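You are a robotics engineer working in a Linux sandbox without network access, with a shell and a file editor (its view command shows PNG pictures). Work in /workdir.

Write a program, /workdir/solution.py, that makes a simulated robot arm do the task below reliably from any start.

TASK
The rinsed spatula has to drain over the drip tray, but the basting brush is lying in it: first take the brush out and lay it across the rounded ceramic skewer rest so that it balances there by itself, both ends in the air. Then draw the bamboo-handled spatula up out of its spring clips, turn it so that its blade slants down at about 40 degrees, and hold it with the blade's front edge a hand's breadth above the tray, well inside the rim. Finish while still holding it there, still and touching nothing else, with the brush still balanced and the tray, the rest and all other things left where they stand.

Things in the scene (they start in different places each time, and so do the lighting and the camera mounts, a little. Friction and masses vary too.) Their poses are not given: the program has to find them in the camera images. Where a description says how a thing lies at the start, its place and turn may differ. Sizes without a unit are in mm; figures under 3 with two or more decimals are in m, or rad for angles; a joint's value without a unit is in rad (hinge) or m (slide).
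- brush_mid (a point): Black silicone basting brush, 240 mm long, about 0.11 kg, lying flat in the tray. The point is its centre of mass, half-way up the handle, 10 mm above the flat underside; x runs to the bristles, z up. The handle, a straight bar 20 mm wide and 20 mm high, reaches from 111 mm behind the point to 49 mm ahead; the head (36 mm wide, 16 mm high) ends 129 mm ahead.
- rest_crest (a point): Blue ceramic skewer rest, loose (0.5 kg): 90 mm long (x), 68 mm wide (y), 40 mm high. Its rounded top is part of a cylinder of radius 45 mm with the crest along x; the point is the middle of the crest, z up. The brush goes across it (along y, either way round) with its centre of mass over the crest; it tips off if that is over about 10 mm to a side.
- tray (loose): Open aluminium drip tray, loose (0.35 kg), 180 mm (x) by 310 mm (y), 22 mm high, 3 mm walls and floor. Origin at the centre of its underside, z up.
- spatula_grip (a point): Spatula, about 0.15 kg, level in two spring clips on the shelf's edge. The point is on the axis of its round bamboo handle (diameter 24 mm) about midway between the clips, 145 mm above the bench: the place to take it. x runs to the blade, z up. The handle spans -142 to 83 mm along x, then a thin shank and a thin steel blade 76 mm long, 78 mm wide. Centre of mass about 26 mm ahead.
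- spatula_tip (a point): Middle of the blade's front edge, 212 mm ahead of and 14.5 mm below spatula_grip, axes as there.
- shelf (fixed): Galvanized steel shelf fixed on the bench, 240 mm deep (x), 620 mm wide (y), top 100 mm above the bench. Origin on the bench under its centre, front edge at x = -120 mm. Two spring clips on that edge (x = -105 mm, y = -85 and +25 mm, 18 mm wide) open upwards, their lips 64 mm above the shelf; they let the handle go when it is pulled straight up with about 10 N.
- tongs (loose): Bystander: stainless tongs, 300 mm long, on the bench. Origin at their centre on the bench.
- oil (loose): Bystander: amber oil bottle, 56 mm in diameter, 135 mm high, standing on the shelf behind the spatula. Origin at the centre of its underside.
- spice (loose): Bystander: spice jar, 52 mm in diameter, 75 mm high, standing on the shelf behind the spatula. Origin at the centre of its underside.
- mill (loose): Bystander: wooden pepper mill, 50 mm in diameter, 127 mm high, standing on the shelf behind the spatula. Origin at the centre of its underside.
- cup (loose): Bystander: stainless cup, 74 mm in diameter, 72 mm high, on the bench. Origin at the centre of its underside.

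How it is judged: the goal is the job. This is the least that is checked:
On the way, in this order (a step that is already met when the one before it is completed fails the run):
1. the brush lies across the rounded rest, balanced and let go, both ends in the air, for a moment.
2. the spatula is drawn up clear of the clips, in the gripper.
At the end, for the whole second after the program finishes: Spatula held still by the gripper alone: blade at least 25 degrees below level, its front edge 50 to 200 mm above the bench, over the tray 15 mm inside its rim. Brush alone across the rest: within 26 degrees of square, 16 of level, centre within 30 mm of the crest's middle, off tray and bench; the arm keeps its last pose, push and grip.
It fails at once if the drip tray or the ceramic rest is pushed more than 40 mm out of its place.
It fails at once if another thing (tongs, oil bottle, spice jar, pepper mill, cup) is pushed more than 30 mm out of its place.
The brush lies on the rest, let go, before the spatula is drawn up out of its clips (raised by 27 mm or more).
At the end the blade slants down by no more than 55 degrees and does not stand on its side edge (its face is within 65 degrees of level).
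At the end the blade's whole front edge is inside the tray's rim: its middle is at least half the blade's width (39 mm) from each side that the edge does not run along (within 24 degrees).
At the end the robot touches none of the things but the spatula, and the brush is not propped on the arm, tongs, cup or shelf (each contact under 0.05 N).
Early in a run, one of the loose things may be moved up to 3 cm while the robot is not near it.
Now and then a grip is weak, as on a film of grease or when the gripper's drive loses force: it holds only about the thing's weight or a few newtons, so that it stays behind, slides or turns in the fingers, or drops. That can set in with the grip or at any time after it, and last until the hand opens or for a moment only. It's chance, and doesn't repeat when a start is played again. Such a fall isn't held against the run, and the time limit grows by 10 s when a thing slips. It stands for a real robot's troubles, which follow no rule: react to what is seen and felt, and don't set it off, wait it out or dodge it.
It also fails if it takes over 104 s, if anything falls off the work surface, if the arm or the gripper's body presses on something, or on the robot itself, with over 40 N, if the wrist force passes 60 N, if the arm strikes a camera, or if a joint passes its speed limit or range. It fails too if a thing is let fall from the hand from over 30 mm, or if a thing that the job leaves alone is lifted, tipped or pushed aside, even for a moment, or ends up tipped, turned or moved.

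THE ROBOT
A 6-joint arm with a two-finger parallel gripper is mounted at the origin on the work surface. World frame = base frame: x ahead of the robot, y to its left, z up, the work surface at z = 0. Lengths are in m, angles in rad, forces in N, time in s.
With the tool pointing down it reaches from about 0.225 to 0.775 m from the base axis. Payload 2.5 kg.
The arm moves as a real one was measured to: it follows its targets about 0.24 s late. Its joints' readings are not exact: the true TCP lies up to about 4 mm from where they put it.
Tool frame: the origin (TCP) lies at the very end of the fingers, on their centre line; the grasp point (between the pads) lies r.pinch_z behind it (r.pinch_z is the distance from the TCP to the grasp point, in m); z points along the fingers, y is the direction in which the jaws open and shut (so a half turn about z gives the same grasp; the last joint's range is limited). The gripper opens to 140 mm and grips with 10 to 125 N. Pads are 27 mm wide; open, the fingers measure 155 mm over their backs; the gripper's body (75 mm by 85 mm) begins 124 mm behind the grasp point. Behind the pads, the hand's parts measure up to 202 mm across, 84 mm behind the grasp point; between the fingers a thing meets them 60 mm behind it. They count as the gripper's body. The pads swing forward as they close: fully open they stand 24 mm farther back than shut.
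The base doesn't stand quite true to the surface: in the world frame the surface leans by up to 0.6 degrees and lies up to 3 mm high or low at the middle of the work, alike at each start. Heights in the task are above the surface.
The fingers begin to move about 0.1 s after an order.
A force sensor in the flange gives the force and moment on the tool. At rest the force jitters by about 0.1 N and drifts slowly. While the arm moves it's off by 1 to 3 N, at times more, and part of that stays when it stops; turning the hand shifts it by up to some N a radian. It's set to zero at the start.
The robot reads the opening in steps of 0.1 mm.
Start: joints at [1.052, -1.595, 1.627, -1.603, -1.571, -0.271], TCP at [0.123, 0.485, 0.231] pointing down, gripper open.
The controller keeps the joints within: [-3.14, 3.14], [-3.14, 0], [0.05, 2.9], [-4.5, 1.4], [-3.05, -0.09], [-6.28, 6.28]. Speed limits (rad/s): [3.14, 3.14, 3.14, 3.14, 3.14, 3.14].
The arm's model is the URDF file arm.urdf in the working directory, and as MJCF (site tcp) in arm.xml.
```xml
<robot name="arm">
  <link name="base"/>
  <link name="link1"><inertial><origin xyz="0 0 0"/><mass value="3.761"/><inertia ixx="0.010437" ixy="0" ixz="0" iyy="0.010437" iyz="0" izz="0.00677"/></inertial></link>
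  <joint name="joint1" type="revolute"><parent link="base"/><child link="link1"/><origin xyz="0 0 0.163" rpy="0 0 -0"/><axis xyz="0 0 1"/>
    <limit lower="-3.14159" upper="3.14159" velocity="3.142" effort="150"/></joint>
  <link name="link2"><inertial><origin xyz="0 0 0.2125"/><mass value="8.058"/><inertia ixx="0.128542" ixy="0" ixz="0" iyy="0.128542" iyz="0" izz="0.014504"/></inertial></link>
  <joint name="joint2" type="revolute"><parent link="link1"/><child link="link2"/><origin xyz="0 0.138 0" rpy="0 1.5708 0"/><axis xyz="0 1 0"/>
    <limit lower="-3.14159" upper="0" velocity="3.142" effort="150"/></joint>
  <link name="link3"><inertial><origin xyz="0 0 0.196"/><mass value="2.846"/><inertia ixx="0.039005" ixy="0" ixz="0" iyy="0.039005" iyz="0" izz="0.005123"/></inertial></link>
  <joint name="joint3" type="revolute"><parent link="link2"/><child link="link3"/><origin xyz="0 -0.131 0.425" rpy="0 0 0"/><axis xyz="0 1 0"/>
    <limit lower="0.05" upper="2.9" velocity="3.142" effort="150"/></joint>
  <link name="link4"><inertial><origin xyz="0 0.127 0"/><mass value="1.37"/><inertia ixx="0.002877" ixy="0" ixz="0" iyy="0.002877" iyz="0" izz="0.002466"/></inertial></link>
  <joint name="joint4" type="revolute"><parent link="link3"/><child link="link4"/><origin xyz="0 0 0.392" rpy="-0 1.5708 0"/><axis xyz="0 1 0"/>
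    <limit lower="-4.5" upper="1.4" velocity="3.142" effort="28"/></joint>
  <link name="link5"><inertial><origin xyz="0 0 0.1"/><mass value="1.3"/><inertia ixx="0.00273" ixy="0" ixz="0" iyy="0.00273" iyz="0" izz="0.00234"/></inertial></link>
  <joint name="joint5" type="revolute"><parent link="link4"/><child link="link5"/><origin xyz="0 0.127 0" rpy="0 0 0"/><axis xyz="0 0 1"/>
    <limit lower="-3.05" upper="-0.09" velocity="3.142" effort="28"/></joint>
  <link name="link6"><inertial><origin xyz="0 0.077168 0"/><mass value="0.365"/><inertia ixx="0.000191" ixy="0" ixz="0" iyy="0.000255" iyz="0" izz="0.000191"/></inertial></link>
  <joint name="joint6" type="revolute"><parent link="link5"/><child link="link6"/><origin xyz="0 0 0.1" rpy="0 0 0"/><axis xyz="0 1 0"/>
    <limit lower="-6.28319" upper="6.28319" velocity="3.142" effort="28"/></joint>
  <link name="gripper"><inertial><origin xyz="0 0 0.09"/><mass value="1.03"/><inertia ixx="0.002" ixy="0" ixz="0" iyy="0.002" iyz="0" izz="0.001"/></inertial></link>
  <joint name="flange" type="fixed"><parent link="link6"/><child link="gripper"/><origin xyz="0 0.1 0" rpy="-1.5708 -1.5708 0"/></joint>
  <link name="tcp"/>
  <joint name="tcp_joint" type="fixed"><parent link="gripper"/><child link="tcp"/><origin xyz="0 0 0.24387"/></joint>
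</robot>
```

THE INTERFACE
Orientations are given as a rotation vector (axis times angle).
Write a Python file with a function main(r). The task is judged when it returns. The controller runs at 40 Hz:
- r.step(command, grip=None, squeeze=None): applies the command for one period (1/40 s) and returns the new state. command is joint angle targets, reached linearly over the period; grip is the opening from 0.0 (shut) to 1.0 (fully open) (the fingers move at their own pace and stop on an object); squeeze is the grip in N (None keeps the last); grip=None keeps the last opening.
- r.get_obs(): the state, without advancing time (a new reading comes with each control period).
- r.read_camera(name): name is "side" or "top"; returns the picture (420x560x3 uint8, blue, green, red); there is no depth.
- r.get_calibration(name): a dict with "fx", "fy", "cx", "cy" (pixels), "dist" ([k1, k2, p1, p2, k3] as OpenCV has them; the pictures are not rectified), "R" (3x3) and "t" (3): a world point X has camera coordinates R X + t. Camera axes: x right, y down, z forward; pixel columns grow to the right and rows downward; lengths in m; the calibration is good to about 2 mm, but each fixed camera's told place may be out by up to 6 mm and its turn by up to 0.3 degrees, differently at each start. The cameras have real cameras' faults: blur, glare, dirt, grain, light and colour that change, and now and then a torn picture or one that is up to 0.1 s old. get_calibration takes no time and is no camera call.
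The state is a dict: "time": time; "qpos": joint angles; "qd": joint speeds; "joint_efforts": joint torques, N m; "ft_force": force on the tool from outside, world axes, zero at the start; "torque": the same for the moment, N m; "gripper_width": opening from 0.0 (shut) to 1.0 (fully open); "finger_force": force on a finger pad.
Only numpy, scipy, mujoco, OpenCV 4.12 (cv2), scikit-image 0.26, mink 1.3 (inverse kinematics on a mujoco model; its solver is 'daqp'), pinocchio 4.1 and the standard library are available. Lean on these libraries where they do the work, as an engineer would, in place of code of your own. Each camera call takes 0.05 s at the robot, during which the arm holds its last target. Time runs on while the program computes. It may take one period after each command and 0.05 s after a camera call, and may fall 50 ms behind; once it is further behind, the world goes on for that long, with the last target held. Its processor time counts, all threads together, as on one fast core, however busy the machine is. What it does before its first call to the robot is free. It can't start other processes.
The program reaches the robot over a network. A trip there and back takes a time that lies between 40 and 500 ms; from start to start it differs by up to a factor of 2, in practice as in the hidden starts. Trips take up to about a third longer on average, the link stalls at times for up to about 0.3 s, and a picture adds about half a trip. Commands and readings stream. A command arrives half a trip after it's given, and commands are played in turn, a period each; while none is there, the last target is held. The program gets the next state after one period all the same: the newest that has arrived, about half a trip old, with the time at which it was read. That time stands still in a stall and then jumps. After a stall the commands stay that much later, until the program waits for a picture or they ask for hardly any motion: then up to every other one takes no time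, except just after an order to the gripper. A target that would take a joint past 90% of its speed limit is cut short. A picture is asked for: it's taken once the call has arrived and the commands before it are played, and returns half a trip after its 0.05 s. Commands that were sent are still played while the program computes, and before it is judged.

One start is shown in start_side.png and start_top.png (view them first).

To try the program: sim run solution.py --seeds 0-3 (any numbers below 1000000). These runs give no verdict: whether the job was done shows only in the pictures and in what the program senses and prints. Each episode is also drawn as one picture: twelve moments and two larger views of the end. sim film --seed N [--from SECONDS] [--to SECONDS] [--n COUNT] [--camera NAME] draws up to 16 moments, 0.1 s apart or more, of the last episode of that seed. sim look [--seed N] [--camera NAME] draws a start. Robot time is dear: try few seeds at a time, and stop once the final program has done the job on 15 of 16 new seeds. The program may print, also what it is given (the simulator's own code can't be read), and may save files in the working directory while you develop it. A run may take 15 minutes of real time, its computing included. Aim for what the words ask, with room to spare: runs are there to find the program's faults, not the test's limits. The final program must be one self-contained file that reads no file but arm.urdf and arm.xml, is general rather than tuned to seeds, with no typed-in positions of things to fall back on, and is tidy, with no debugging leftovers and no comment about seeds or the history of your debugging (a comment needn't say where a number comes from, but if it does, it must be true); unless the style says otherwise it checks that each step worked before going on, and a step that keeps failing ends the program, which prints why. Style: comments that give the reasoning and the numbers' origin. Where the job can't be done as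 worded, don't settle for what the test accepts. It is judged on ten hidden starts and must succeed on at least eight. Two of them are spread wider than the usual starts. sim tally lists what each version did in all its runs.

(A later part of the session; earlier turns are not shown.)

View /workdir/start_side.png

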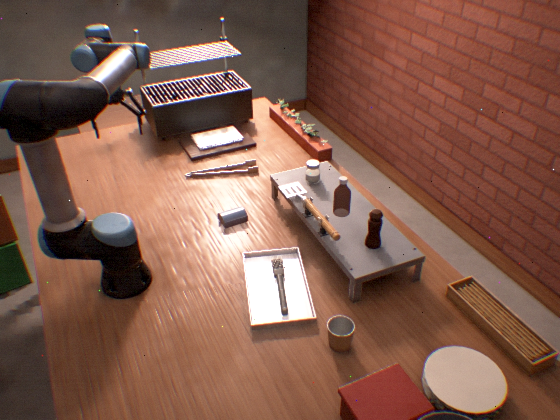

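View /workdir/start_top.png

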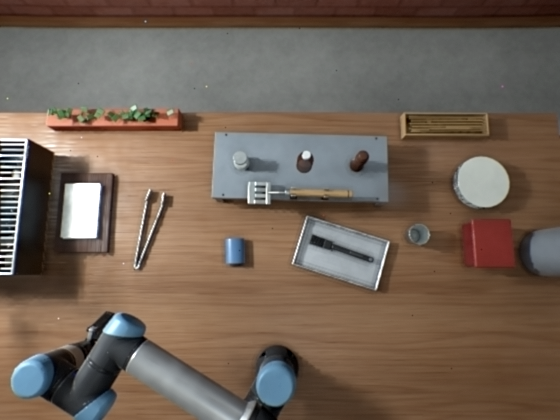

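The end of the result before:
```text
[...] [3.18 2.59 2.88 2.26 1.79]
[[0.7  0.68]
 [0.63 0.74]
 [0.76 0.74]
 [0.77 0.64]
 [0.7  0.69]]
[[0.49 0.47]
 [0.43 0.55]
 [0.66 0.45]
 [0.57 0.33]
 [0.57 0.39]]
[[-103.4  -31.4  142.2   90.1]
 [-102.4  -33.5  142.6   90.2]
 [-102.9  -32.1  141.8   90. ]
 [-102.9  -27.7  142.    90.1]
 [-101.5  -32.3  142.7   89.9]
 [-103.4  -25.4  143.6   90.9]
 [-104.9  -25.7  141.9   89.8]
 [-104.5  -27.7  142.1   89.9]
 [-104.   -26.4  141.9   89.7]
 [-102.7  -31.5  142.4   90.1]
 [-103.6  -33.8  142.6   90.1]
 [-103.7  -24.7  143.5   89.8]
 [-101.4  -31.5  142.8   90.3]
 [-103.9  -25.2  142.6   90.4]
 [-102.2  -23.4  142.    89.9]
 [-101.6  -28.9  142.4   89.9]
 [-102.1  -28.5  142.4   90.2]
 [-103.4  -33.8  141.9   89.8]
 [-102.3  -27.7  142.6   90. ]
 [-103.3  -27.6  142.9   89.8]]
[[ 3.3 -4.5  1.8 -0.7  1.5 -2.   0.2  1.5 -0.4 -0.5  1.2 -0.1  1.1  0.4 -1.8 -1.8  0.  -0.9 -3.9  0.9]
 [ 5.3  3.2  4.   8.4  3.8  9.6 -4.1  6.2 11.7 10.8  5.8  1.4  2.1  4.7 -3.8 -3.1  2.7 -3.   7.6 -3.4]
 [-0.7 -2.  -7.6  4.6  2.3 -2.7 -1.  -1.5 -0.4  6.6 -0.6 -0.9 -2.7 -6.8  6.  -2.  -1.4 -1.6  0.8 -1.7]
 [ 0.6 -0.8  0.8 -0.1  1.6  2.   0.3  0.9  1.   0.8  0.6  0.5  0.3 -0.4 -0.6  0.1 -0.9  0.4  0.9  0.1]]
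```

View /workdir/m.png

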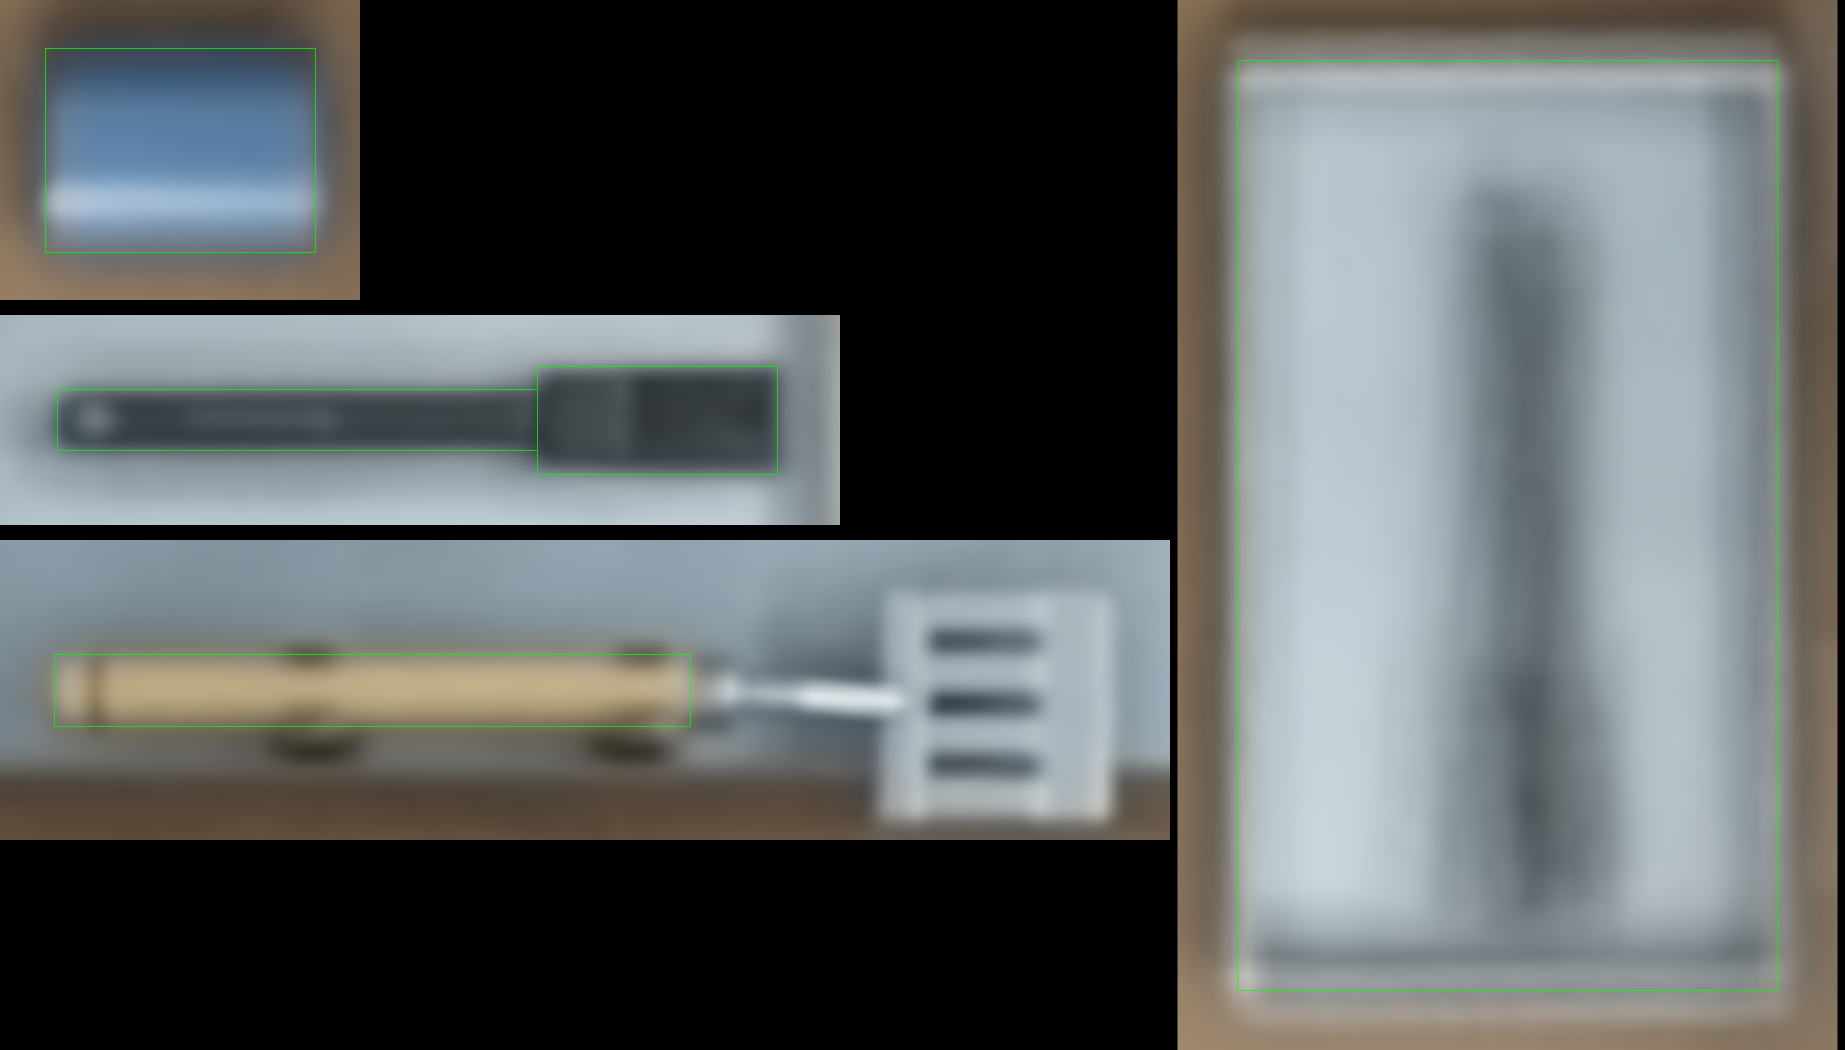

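```bash
cd /workdir; cat > mot.py <<'E'
import mink, mujoco, pickle
from scipy.spatial.transform import Slerp
DT=0.025
DOWN=pose(roll=np.pi)
class Arm:
    def __init__(self, r):
        self.r=r
        m=mujoco.MjModel.from_xml_path('arm.xml')
        self.config=mink.Configuration(m); self.probe=mink.Configuration(m)
        self.task=mink.FrameTask('tcp','site',1.0,0.3); self.limits=[mink.ConfigurationLimit(m)]
        self.state=r.get_obs(); self.q=self.state['qpos'].copy(); self.T=self.fk(self.q); self.log=[]; self.tag=''
    def fk(self,q):
        self.probe.update(q); return self.probe.get_transform_frame_to_world('tcp','site').as_matrix()
    def ik(self,T,q):
        self.config.update(q); self.task.set_target(mink.SE3.from_matrix(T))
        for _ in range(20):
            if np.abs(self.task.compute_error(self.config)).max()<1e-5: break
            self.config.integrate_inplace(mink.solve_ik(self.config,[self.task],1.0,'daqp',1e-8,limits=self.limits),1.0)
        return self.config.q
    def step(self,T=None,**k):
        if T is not None: self.q=self.ik(T,self.q); self.T=T
        self.state=self.r.step(self.q,**k); self.log.append((self.tag,self.T,self.fk(self.state['qpos']),self.state))
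    def wait(self,t):
        for _ in range(int(t/DT)): self.step()
    def move(self,T,v=.3):
        A=self.T; rv=Rotation.from_matrix(A[:3,:3].T@T[:3,:3]).as_rotvec(); d=A[:3,:3].T@(T[:3,3]-A[:3,3])
        n=int((0.4+max(np.linalg.norm(d)/v,np.linalg.norm(rv)/1.0))/DT)
        for s in np.arange(1,n+1)/n: self.step(A@nudge(np.r_[d,rv]*s**3*(10-15*s+6*s*s)))
def main(r):
    a=Arm(r); home=a.T; print(home.round(2))
    cal={c:r.get_calibration(c) for c in('top','side')}; pics=[]
    def look():
        p={c:r.read_camera(c) for c in cal}; pics.append(p); return View(Camera(cal['top']),p['top'])
    v=look()
    ms=[REST,BRUSH,SPATULA]
    C=[search(v,m,m.height) for m in ms]; C[2]=[c for c in C[2] if yaw_of(c[1])>0]
    (R,B,S),_=fit([v],[(m,c[0][1],FLAT) for m,c in zip(ms,C)])
    flip=np.pi if np.cos(yaw_of(home)-yaw_of(B))<0 else 0
    at=lambda T,z,dy=0:pose((*T[:2,3],z),yaw_of(T)+flip+dy)@DOWN
    def w(tag,t): a.wait(.9); a.tag=tag; a.wait(t); a.tag=''
    a.step(grip=50/140,squeeze=20)
    a.move(at(B,.2)); a.move(at(B,.04)); w('hover',1); a.move(at(B,.011),.03); w('down',1)
    a.step(grip=0); a.wait(.5); w('closed',1); a.move(at(B,.04),.05); w('lift',1);a.move(at(B,.08),.1)
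    a.move(at(R,.08,np.pi/2),.2); a.move(at(R,.058,np.pi/2),.1); w('over',1); look()
    f0=a.state['ft_force'][2]; z=.058
    while a.state['ft_force'][2]-f0<1.5 and z>.036:
        z-=.003*DT; a.step(at(R,z,np.pi/2))
    w('press',1); a.move(at(R,z+.004,np.pi/2)); w('off',1); a.move(at(R,z+.0015,np.pi/2)); w('light',1)
    a.step(grip=45/140); w('open',1); a.move(at(R,.23,np.pi/2),.15); a.move(home); a.wait(.3); look(); look();look()
    a.move(at(S,.24)); a.move(at(S,.128),.08); w('sdown',.5); a.step(grip=0,squeeze=10); a.wait(.5); w('sclosed',.5); look()
    a.step(grip=0,squeeze=60); w('s60',.5)
    a.move(at(S,.2),.04); w('slift',1); look()
    T=at(B,.25); a.move(T,.15); w('lev',.5); look(); a.move(pose((*B[:2,3],.25),yaw_of(B))@pose((-.15,0,0),pitch=.7)@pose(yaw=flip)@DOWN,.15); w('tilt',1); look()
    pickle.dump((a.log,cal,pics,(R,B,S)),open('data/exp.pkl','wb'))
E
cat vis.py mot.py > exp.py; sim run exp.py --seeds 0 --film
cat > pl.py <<'E'
import pickle,numpy as np,itertools
np.set_printoptions(precision=3,suppress=True,linewidth=220)
log,cal,pics,_=pickle.load(open('data/exp.pkl','rb'))
for tag,g in itertools.groupby(log,lambda l:l[0]):
    g=list(g)
    if tag:
        W=np.array([np.r_[l[3]['ft_force'],l[3]['torque']] for l in g]);s=g[-1][3]
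        print('%8s %.1f'%(tag,s['time']),g[-1][2][:3,3],(g[-1][2]-g[-1][1])[:3,3]*1e3,W.mean(0),W.std(0),round(s['gripper_width']*140,1),round(s['finger_force'],1))
try:
    import matplotlib; print('mpl')
except Exception as e: print(e)
E
python3 pl.py
```

```text
seed 0: ran (62.63 s, 0.24 s of it while the program computed)
  peaks (forces smoothed over 0.04 s; joint_speed as a share of its limit): {'wrist_N': 18.19, 'joint_speed': 0.54}
  printed:
    [[ 0.25  0.97  0.    0.12]
     [ 0.97 -0.25 -0.    0.48]
     [-0.    0.   -1.    0.23]
     [ 0.    0.    0.    1.  ]]
seed 0 drawn, picture: /workdir/pics/film_21_0.png
1 run
   hover 6.3 [ 0.425 -0.124  0.04 ] [-0.005  0.004 -0.004] [-2.899  0.029  0.145 -0.002  0.103  0.003] [0.104 0.071 0.115 0.006 0.005 0.005] 50.0 0.0
    down 9.6 [ 0.425 -0.124  0.011] [-0.    -0.    -0.001] [-2.643  0.142  0.268  0.005  0.097  0.003] [0.089 0.078 0.08  0.005 0.005 0.006] 50.0 0.0
  closed 12.0 [ 0.425 -0.124  0.011] [ 0.155 -0.063  0.133] [-2.488  0.062  1.994  0.042  0.013  0.002] [0.109 0.102 0.104 0.005 0.006 0.005] 18.7 21.8
    lift 14.8 [ 0.425 -0.124  0.04 ] [-0.066  0.044 -0.073] [-3.081  0.043 -1.256 -0.002  0.105  0.005] [0.093 0.093 0.106 0.005 0.006 0.006] 18.7 21.5
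    over 20.7 [0.521 0.3   0.058] [-0.082 -0.02  -0.108] [ 0.502  0.167 -0.84   0.004 -0.017 -0.004] [0.096 0.097 0.1   0.005 0.006 0.005] 18.7 21.5
   press 26.6 [0.522 0.3   0.049] [0.718 0.21  1.416] [-3.603 -1.478 17.879 -0.589  1.41  -0.017] [0.095 0.083 0.102 0.005 0.007 0.005] 18.7 23.2
     off 28.9 [0.521 0.3   0.052] [-0.081 -0.024 -0.117] [ 0.377  0.172 -1.012  0.005 -0.013 -0.002] [0.115 0.129 0.134 0.005 0.004 0.004] 18.7 21.5
   light 31.2 [0.521 0.3   0.05 ] [0.086 0.03  0.217] [-0.361 -0.17   2.903 -0.114  0.284 -0.006] [0.087 0.101 0.091 0.006 0.008 0.007] 18.7 21.9
    open 33.1 [0.521 0.3   0.049] [-0.005  0.003 -0.   ] [ 0.42   0.167  0.142  0.004 -0.015 -0.003] [0.122 0.079 0.106 0.005 0.006 0.005] 45.0 0.0
   sdown 44.9 [ 0.612 -0.105  0.128] [-0.003 -0.    -0.003] [-0.803  0.147  0.192  0.004  0.033 -0.001] [0.081 0.067 0.101 0.007 0.005 0.005] 45.0 0.0
 sclosed 46.8 [ 0.611 -0.105  0.128] [-1.21   0.161 -0.264] [-12.965   1.864   4.38    0.554   3.978   0.059] [0.088 0.12  0.107 0.006 0.005 0.004] 23.2 13.7
     s60 48.9 [ 0.611 -0.105  0.128] [-1.161  0.135 -0.04 ] [-13.931   2.04    7.137   0.642   4.312   0.085] [0.089 0.099 0.089 0.005 0.005 0.005] 20.8 61.3
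   slift 53.0 [ 0.612 -0.105  0.2  ] [-0.084  0.02  -0.176] [-0.679  0.343 -1.867 -0.03   0.03  -0.   ] [0.088 0.087 0.107 0.006 0.004 0.005] 20.8 60.5
     lev 56.7 [ 0.425 -0.124  0.25 ] [-0.054  0.033 -0.116] [-2.634 -0.046 -1.644 -0.043  0.088  0.005] [0.084 0.099 0.127 0.005 0.005 0.005] 20.8 60.5
    tilt 60.6 [ 0.445 -0.272  0.25 ] [-0.046  0.086 -0.244] [-2.391 -1.597 -6.08   1.576  0.237 -0.042] [0.111 0.08  0.103 0.004 0.005 0.005] 20.8 60.6
No module named 'matplotlib'
```

View /workdir/pics/film_21_0.png

```bash
cd /workdir; cp data/exp.pkl data/exp0.pkl; python3 - <<'E'
import pickle,cv2,numpy as np
np.set_printoptions(precision=2,suppress=True,linewidth=220)
log,cal,pics,_=pickle.load(open('data/exp.pkl','rb'))
R=[cv2.resize(np.hstack([p['top'][120:320,140:380],p['side'][110:340,180:400][:200]]),None,fx=2.1,fy=2.1,interpolation=cv2.INTER_CUBIC) for p in [pics[i] for i in (1,2,5,6,7,8)]]
cv2.imwrite('m.png',np.vstack([np.hstack(R[i:i+2]) for i in (0,2,4)]))
for l in log[::4]:
    s=l[3]
    if 15<s['time']<18.5 or 24<s['time']<25.5 or 49<s['time']<51.5: print(round(s['time'],2),round(l[1][2,3]*1e3,1),round(l[2][2,3]*1e3,1),s['ft_force'],s['torque'],round(s['gripper_width']*140,1))
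E
```

View /workdir/m.png

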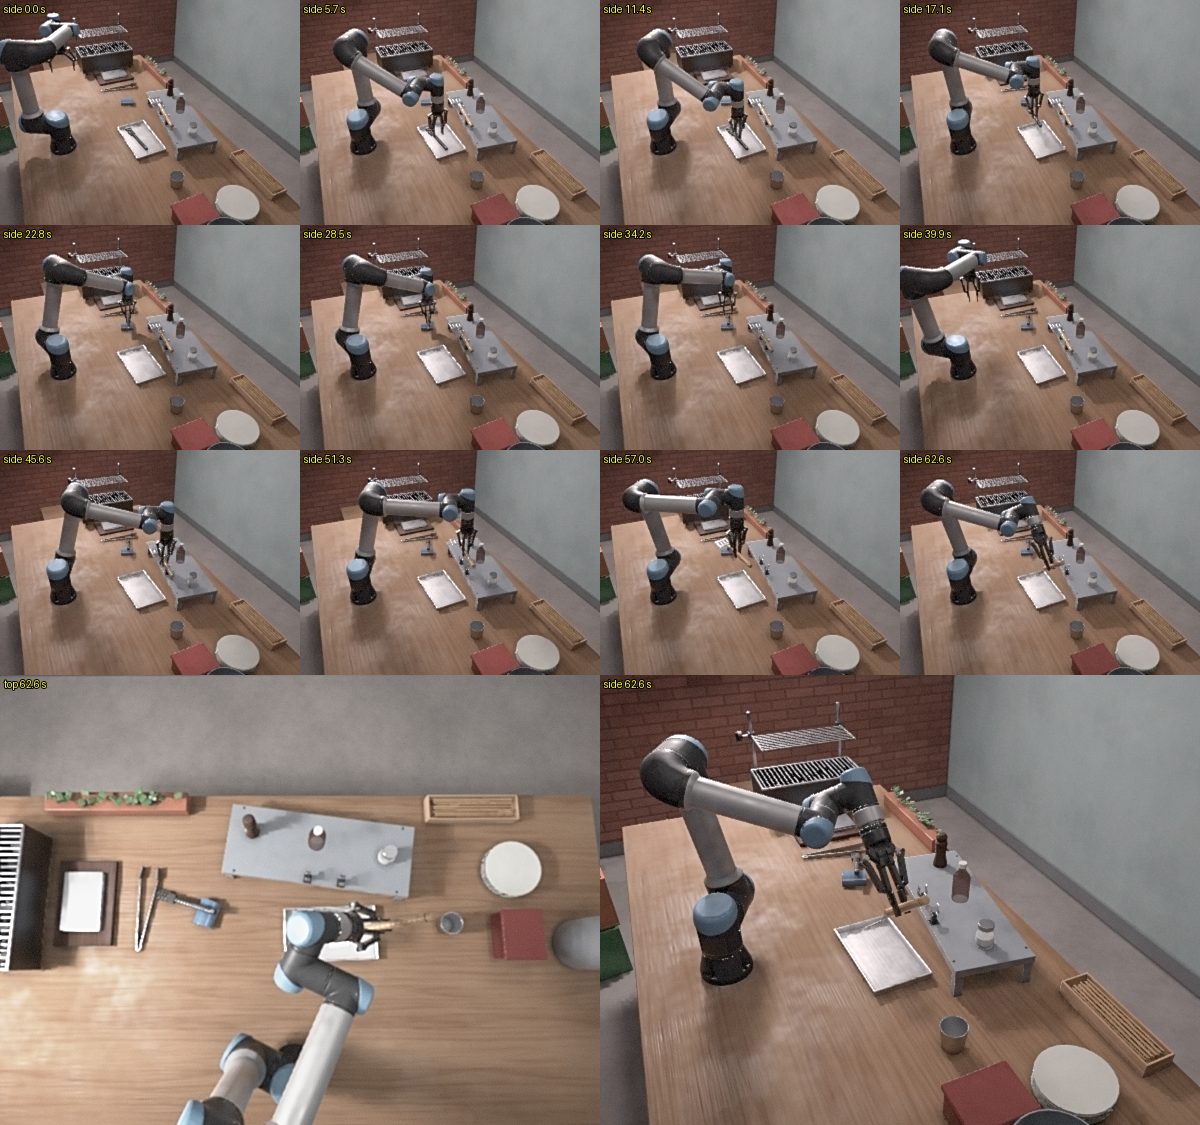

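```text
15.01 43.2 39.9 [-3.26  0.07 -1.17] [-0.01  0.11  0.01] 18.7
15.12 49.7 39.9 [-3.17  0.07 -1.26] [-0.    0.11  0.01] 18.7
15.22 58.8 40.1 [-3.    0.03 -1.52] [-0.01  0.11  0.01] 18.7
15.32 68.2 41.4 [-3.2   0.11 -1.9 ] [0.   0.11 0.01] 18.7
15.42 75.5 44.6 [-3.25 -0.27 -1.3 ] [-0.01  0.11  0.01] 18.7
15.53 79.3 51.2 [-3.12 -0.11 -1.81] [-0.01  0.1  -0.  ] 18.7
15.62 80.0 58.9 [-1.64  0.32 -1.2 ] [-0.01  0.09  0.01] 18.7
15.72 80.0 66.1 [-2.31  0.29 -0.47] [ 0.01  0.08 -0.01] 18.7
15.81 80.0 72.0 [-2.88  0.03 -0.82] [0.   0.09 0.01] 18.7
15.93 80.0 76.6 [-2.63  0.43 -1.58] [0.02 0.09 0.  ] 18.7
16.02 80.0 78.4 [-2.68 -0.2  -1.04] [-0.01  0.1   0.  ] 18.7
16.12 80.0 79.3 [-2.67 -0.03 -1.41] [-0.03  0.11  0.  ] 18.7
16.23 80.0 79.6 [-2.64 -0.45 -1.29] [-0.06  0.12  0.01] 18.7
16.32 80.0 79.8 [-2.89 -0.46 -1.05] [-0.07  0.13  0.01] 18.7
16.4 80.0 79.8 [-3.74 -1.22 -0.82] [-0.08  0.11  0.01] 18.7
16.52 80.0 79.9 [-3.03  0.16 -0.61] [-0.09  0.1   0.  ] 18.7
16.62 80.0 79.9 [-2.61  0.19 -1.57] [0.1  0.06 0.  ] 18.7
16.73 80.0 79.9 [-2.63  0.32 -1.31] [-0.1   0.11  0.  ] 18.7
16.82 80.0 79.9 [-1.88  0.09 -0.06] [-0.12  0.11  0.  ] 18.7
16.92 80.0 79.9 [-2.25 -0.67 -1.83] [-0.1   0.08 -0.  ] 18.7
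17.0 80.0 80.0 [-2.29 -0.79 -1.09] [-0.08  0.08  0.02] 18.7
17.12 80.0 80.0 [-1.76  0.47  0.47] [-0.05  0.07  0.  ] 18.7
17.23 80.0 80.1 [-1.17 -0.69 -1.76] [-0.04  0.06 -0.  ] 18.7
17.32 80.0 80.2 [-2.22  0.42 -1.18] [-0.02  0.04  0.01] 18.7
17.41 80.0 80.2 [-1.41 -0.03 -2.16] [-0.01  0.04  0.  ] 18.7
17.52 80.0 80.3 [-0.68  1.9  -2.87] [0.02 0.02 0.  ] 18.7
17.62 80.0 80.4 [-0.17  1.69 -2.28] [ 0.03  0.01 -0.01] 18.7
17.72 80.0 80.4 [-2.24  1.05 -1.18] [ 0.05 -0.    0.  ] 18.7
17.82 80.0 80.3 [ 0.11 -0.27 -1.02] [ 0.07 -0.01 -0.  ] 18.7
17.92 80.0 80.3 [ 0.48  1.55 -1.12] [ 0.07 -0.02  0.  ] 18.7
18.02 80.0 80.2 [-0.89  0.82 -1.68] [ 0.09 -0.02  0.01] 18.7
18.12 80.0 80.1 [ 0.38  0.63 -1.42] [ 0.07 -0.04 -0.  ] 18.7
18.22 79.9 80.0 [-0.33 -0.77 -1.18] [ 0.07 -0.02  0.01] 18.7
18.32 77.7 80.0 [ 0.81  0.17 -0.44] [ 0.05 -0.03 -0.01] 18.7
18.43 72.4 79.9 [ 0.02  0.29 -0.54] [ 0.04 -0.01 -0.  ] 18.7
24.06 49.8 51.5 [ 0.42 -0.02 -1.15] [-0.   -0.01  0.01] 18.7
24.06 49.5 51.5 [ 0.42 -0.02 -1.15] [-0.   -0.01  0.01] 18.7
24.06 49.2 51.5 [ 0.42 -0.02 -1.15] [-0.   -0.01  0.01] 18.7
24.38 48.9 50.5 [ 0.52 -0.04 -0.94] [-0.01 -0.03 -0.  ] 18.7
24.47 48.6 50.3 [ 0.45 -0.2  -0.73] [-0.   -0.01 -0.01] 18.7
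24.57 48.3 50.0 [ 0.61 -0.03 -0.85] [ 0.01 -0.02 -0.01] 18.7
24.68 48.0 49.7 [ 0.56  0.05 -0.06] [ 0.01  0.02 -0.01] 18.7
24.77 47.9 49.6 [-0.51 -0.3   2.93] [-0.1   0.26 -0.  ] 18.7
24.86 47.9 49.5 [-0.64 -0.3   5.6 ] [-0.18  0.45 -0.01] 18.7
24.97 47.9 49.5 [-1.62 -0.45  8.88] [-0.27  0.66 -0.01] 18.7
25.07 47.9 49.4 [-2.05 -0.97 11.89] [-0.36  0.9  -0.01] 18.7
25.18 47.9 49.3 [-2.72 -1.21 14.67] [-0.46  1.09 -0.01] 18.7
25.27 47.9 49.3 [-3.13 -1.23 16.44] [-0.52  1.23 -0.02] 18.7
25.38 47.9 49.3 [-3.59 -1.46 17.42] [-0.6   1.43 -0.02] 18.7
25.47 47.9 49.3 [-2.97 -1.29 17.19] [-0.55  1.24 -0.02] 18.7
49.09 128.9 128.0 [-14.     2.09   7.14] [0.64 4.31 0.09] 20.8
49.18 130.3 128.0 [-13.96   2.21   6.86] [0.65 4.3  0.09] 20.8
49.31 132.4 128.0 [-13.33   1.91   5.33] [0.56 4.07 0.07] 20.8
49.39 135.5 128.1 [-13.15   1.65   2.64] [0.49 4.07 0.06] 20.8
49.49 139.3 128.4 [-13.35   1.27  -1.19] [0.4  4.14 0.09] 20.8
49.59 143.9 129.7 [-11.67   2.25  -1.95] [0.45 3.63 0.08] 20.8
49.71 149.2 132.0 [-10.14   1.38  -5.14] [0.39 3.16 0.06] 20.8
49.78 154.9 134.2 [-10.16   1.54  -4.91] [0.38 3.07 0.06] 20.8
49.91 160.9 139.0 [-8.97  1.6  -3.15] [0.34 2.81 0.06] 20.8
50.0 167.1 143.1 [-7.3   1.25 -0.8 ] [0.29 2.29 0.03] 20.8
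50.1 173.1 148.2 [-3.99  1.34  0.72] [0.19 1.36 0.03] 20.8
50.21 178.8 154.2 [-2.1   0.81 -0.97] [0.02 0.39 0.01] 20.8
50.3 184.1 159.4 [-0.32  0.08 -2.2 ] [-0.03  0.04  0.01] 20.8
50.39 188.7 164.6 [-0.52  0.2  -2.03] [-0.03  0.04  0.  ] 20.8
50.51 192.5 171.4 [-1.22  0.56 -2.33] [-0.03  0.03  0.  ] 20.8
50.61 195.6 177.0 [-1.24  0.94 -1.42] [-0.03  0.03  0.  ] 20.8
50.7 197.7 181.8 [-0.75  0.54 -1.29] [-0.04  0.03  0.01] 20.8
50.73 199.1 183.4 [-0.75  0.58 -1.17] [-0.03  0.02  0.  ] 20.8
50.91 199.8 190.8 [-1.34  0.2  -1.5 ] [-0.03  0.04  0.  ] 20.8
51.0 200.0 193.5 [-0.57  0.32 -1.59] [-0.03  0.03 -0.01] 20.8
51.11 200.0 195.5 [-1.09 -0.02 -2.09] [-0.03  0.04  0.  ] 20.8
51.21 200.0 197.1 [-0.74 -0.   -1.55] [-0.03  0.04  0.01] 20.8
51.31 200.0 198.3 [-0.81  0.27 -1.48] [-0.03  0.05 -0.01] 20.8
51.4 200.0 199.1 [-0.93  0.2  -1.76] [-0.03  0.03  0.01] 20.8
```

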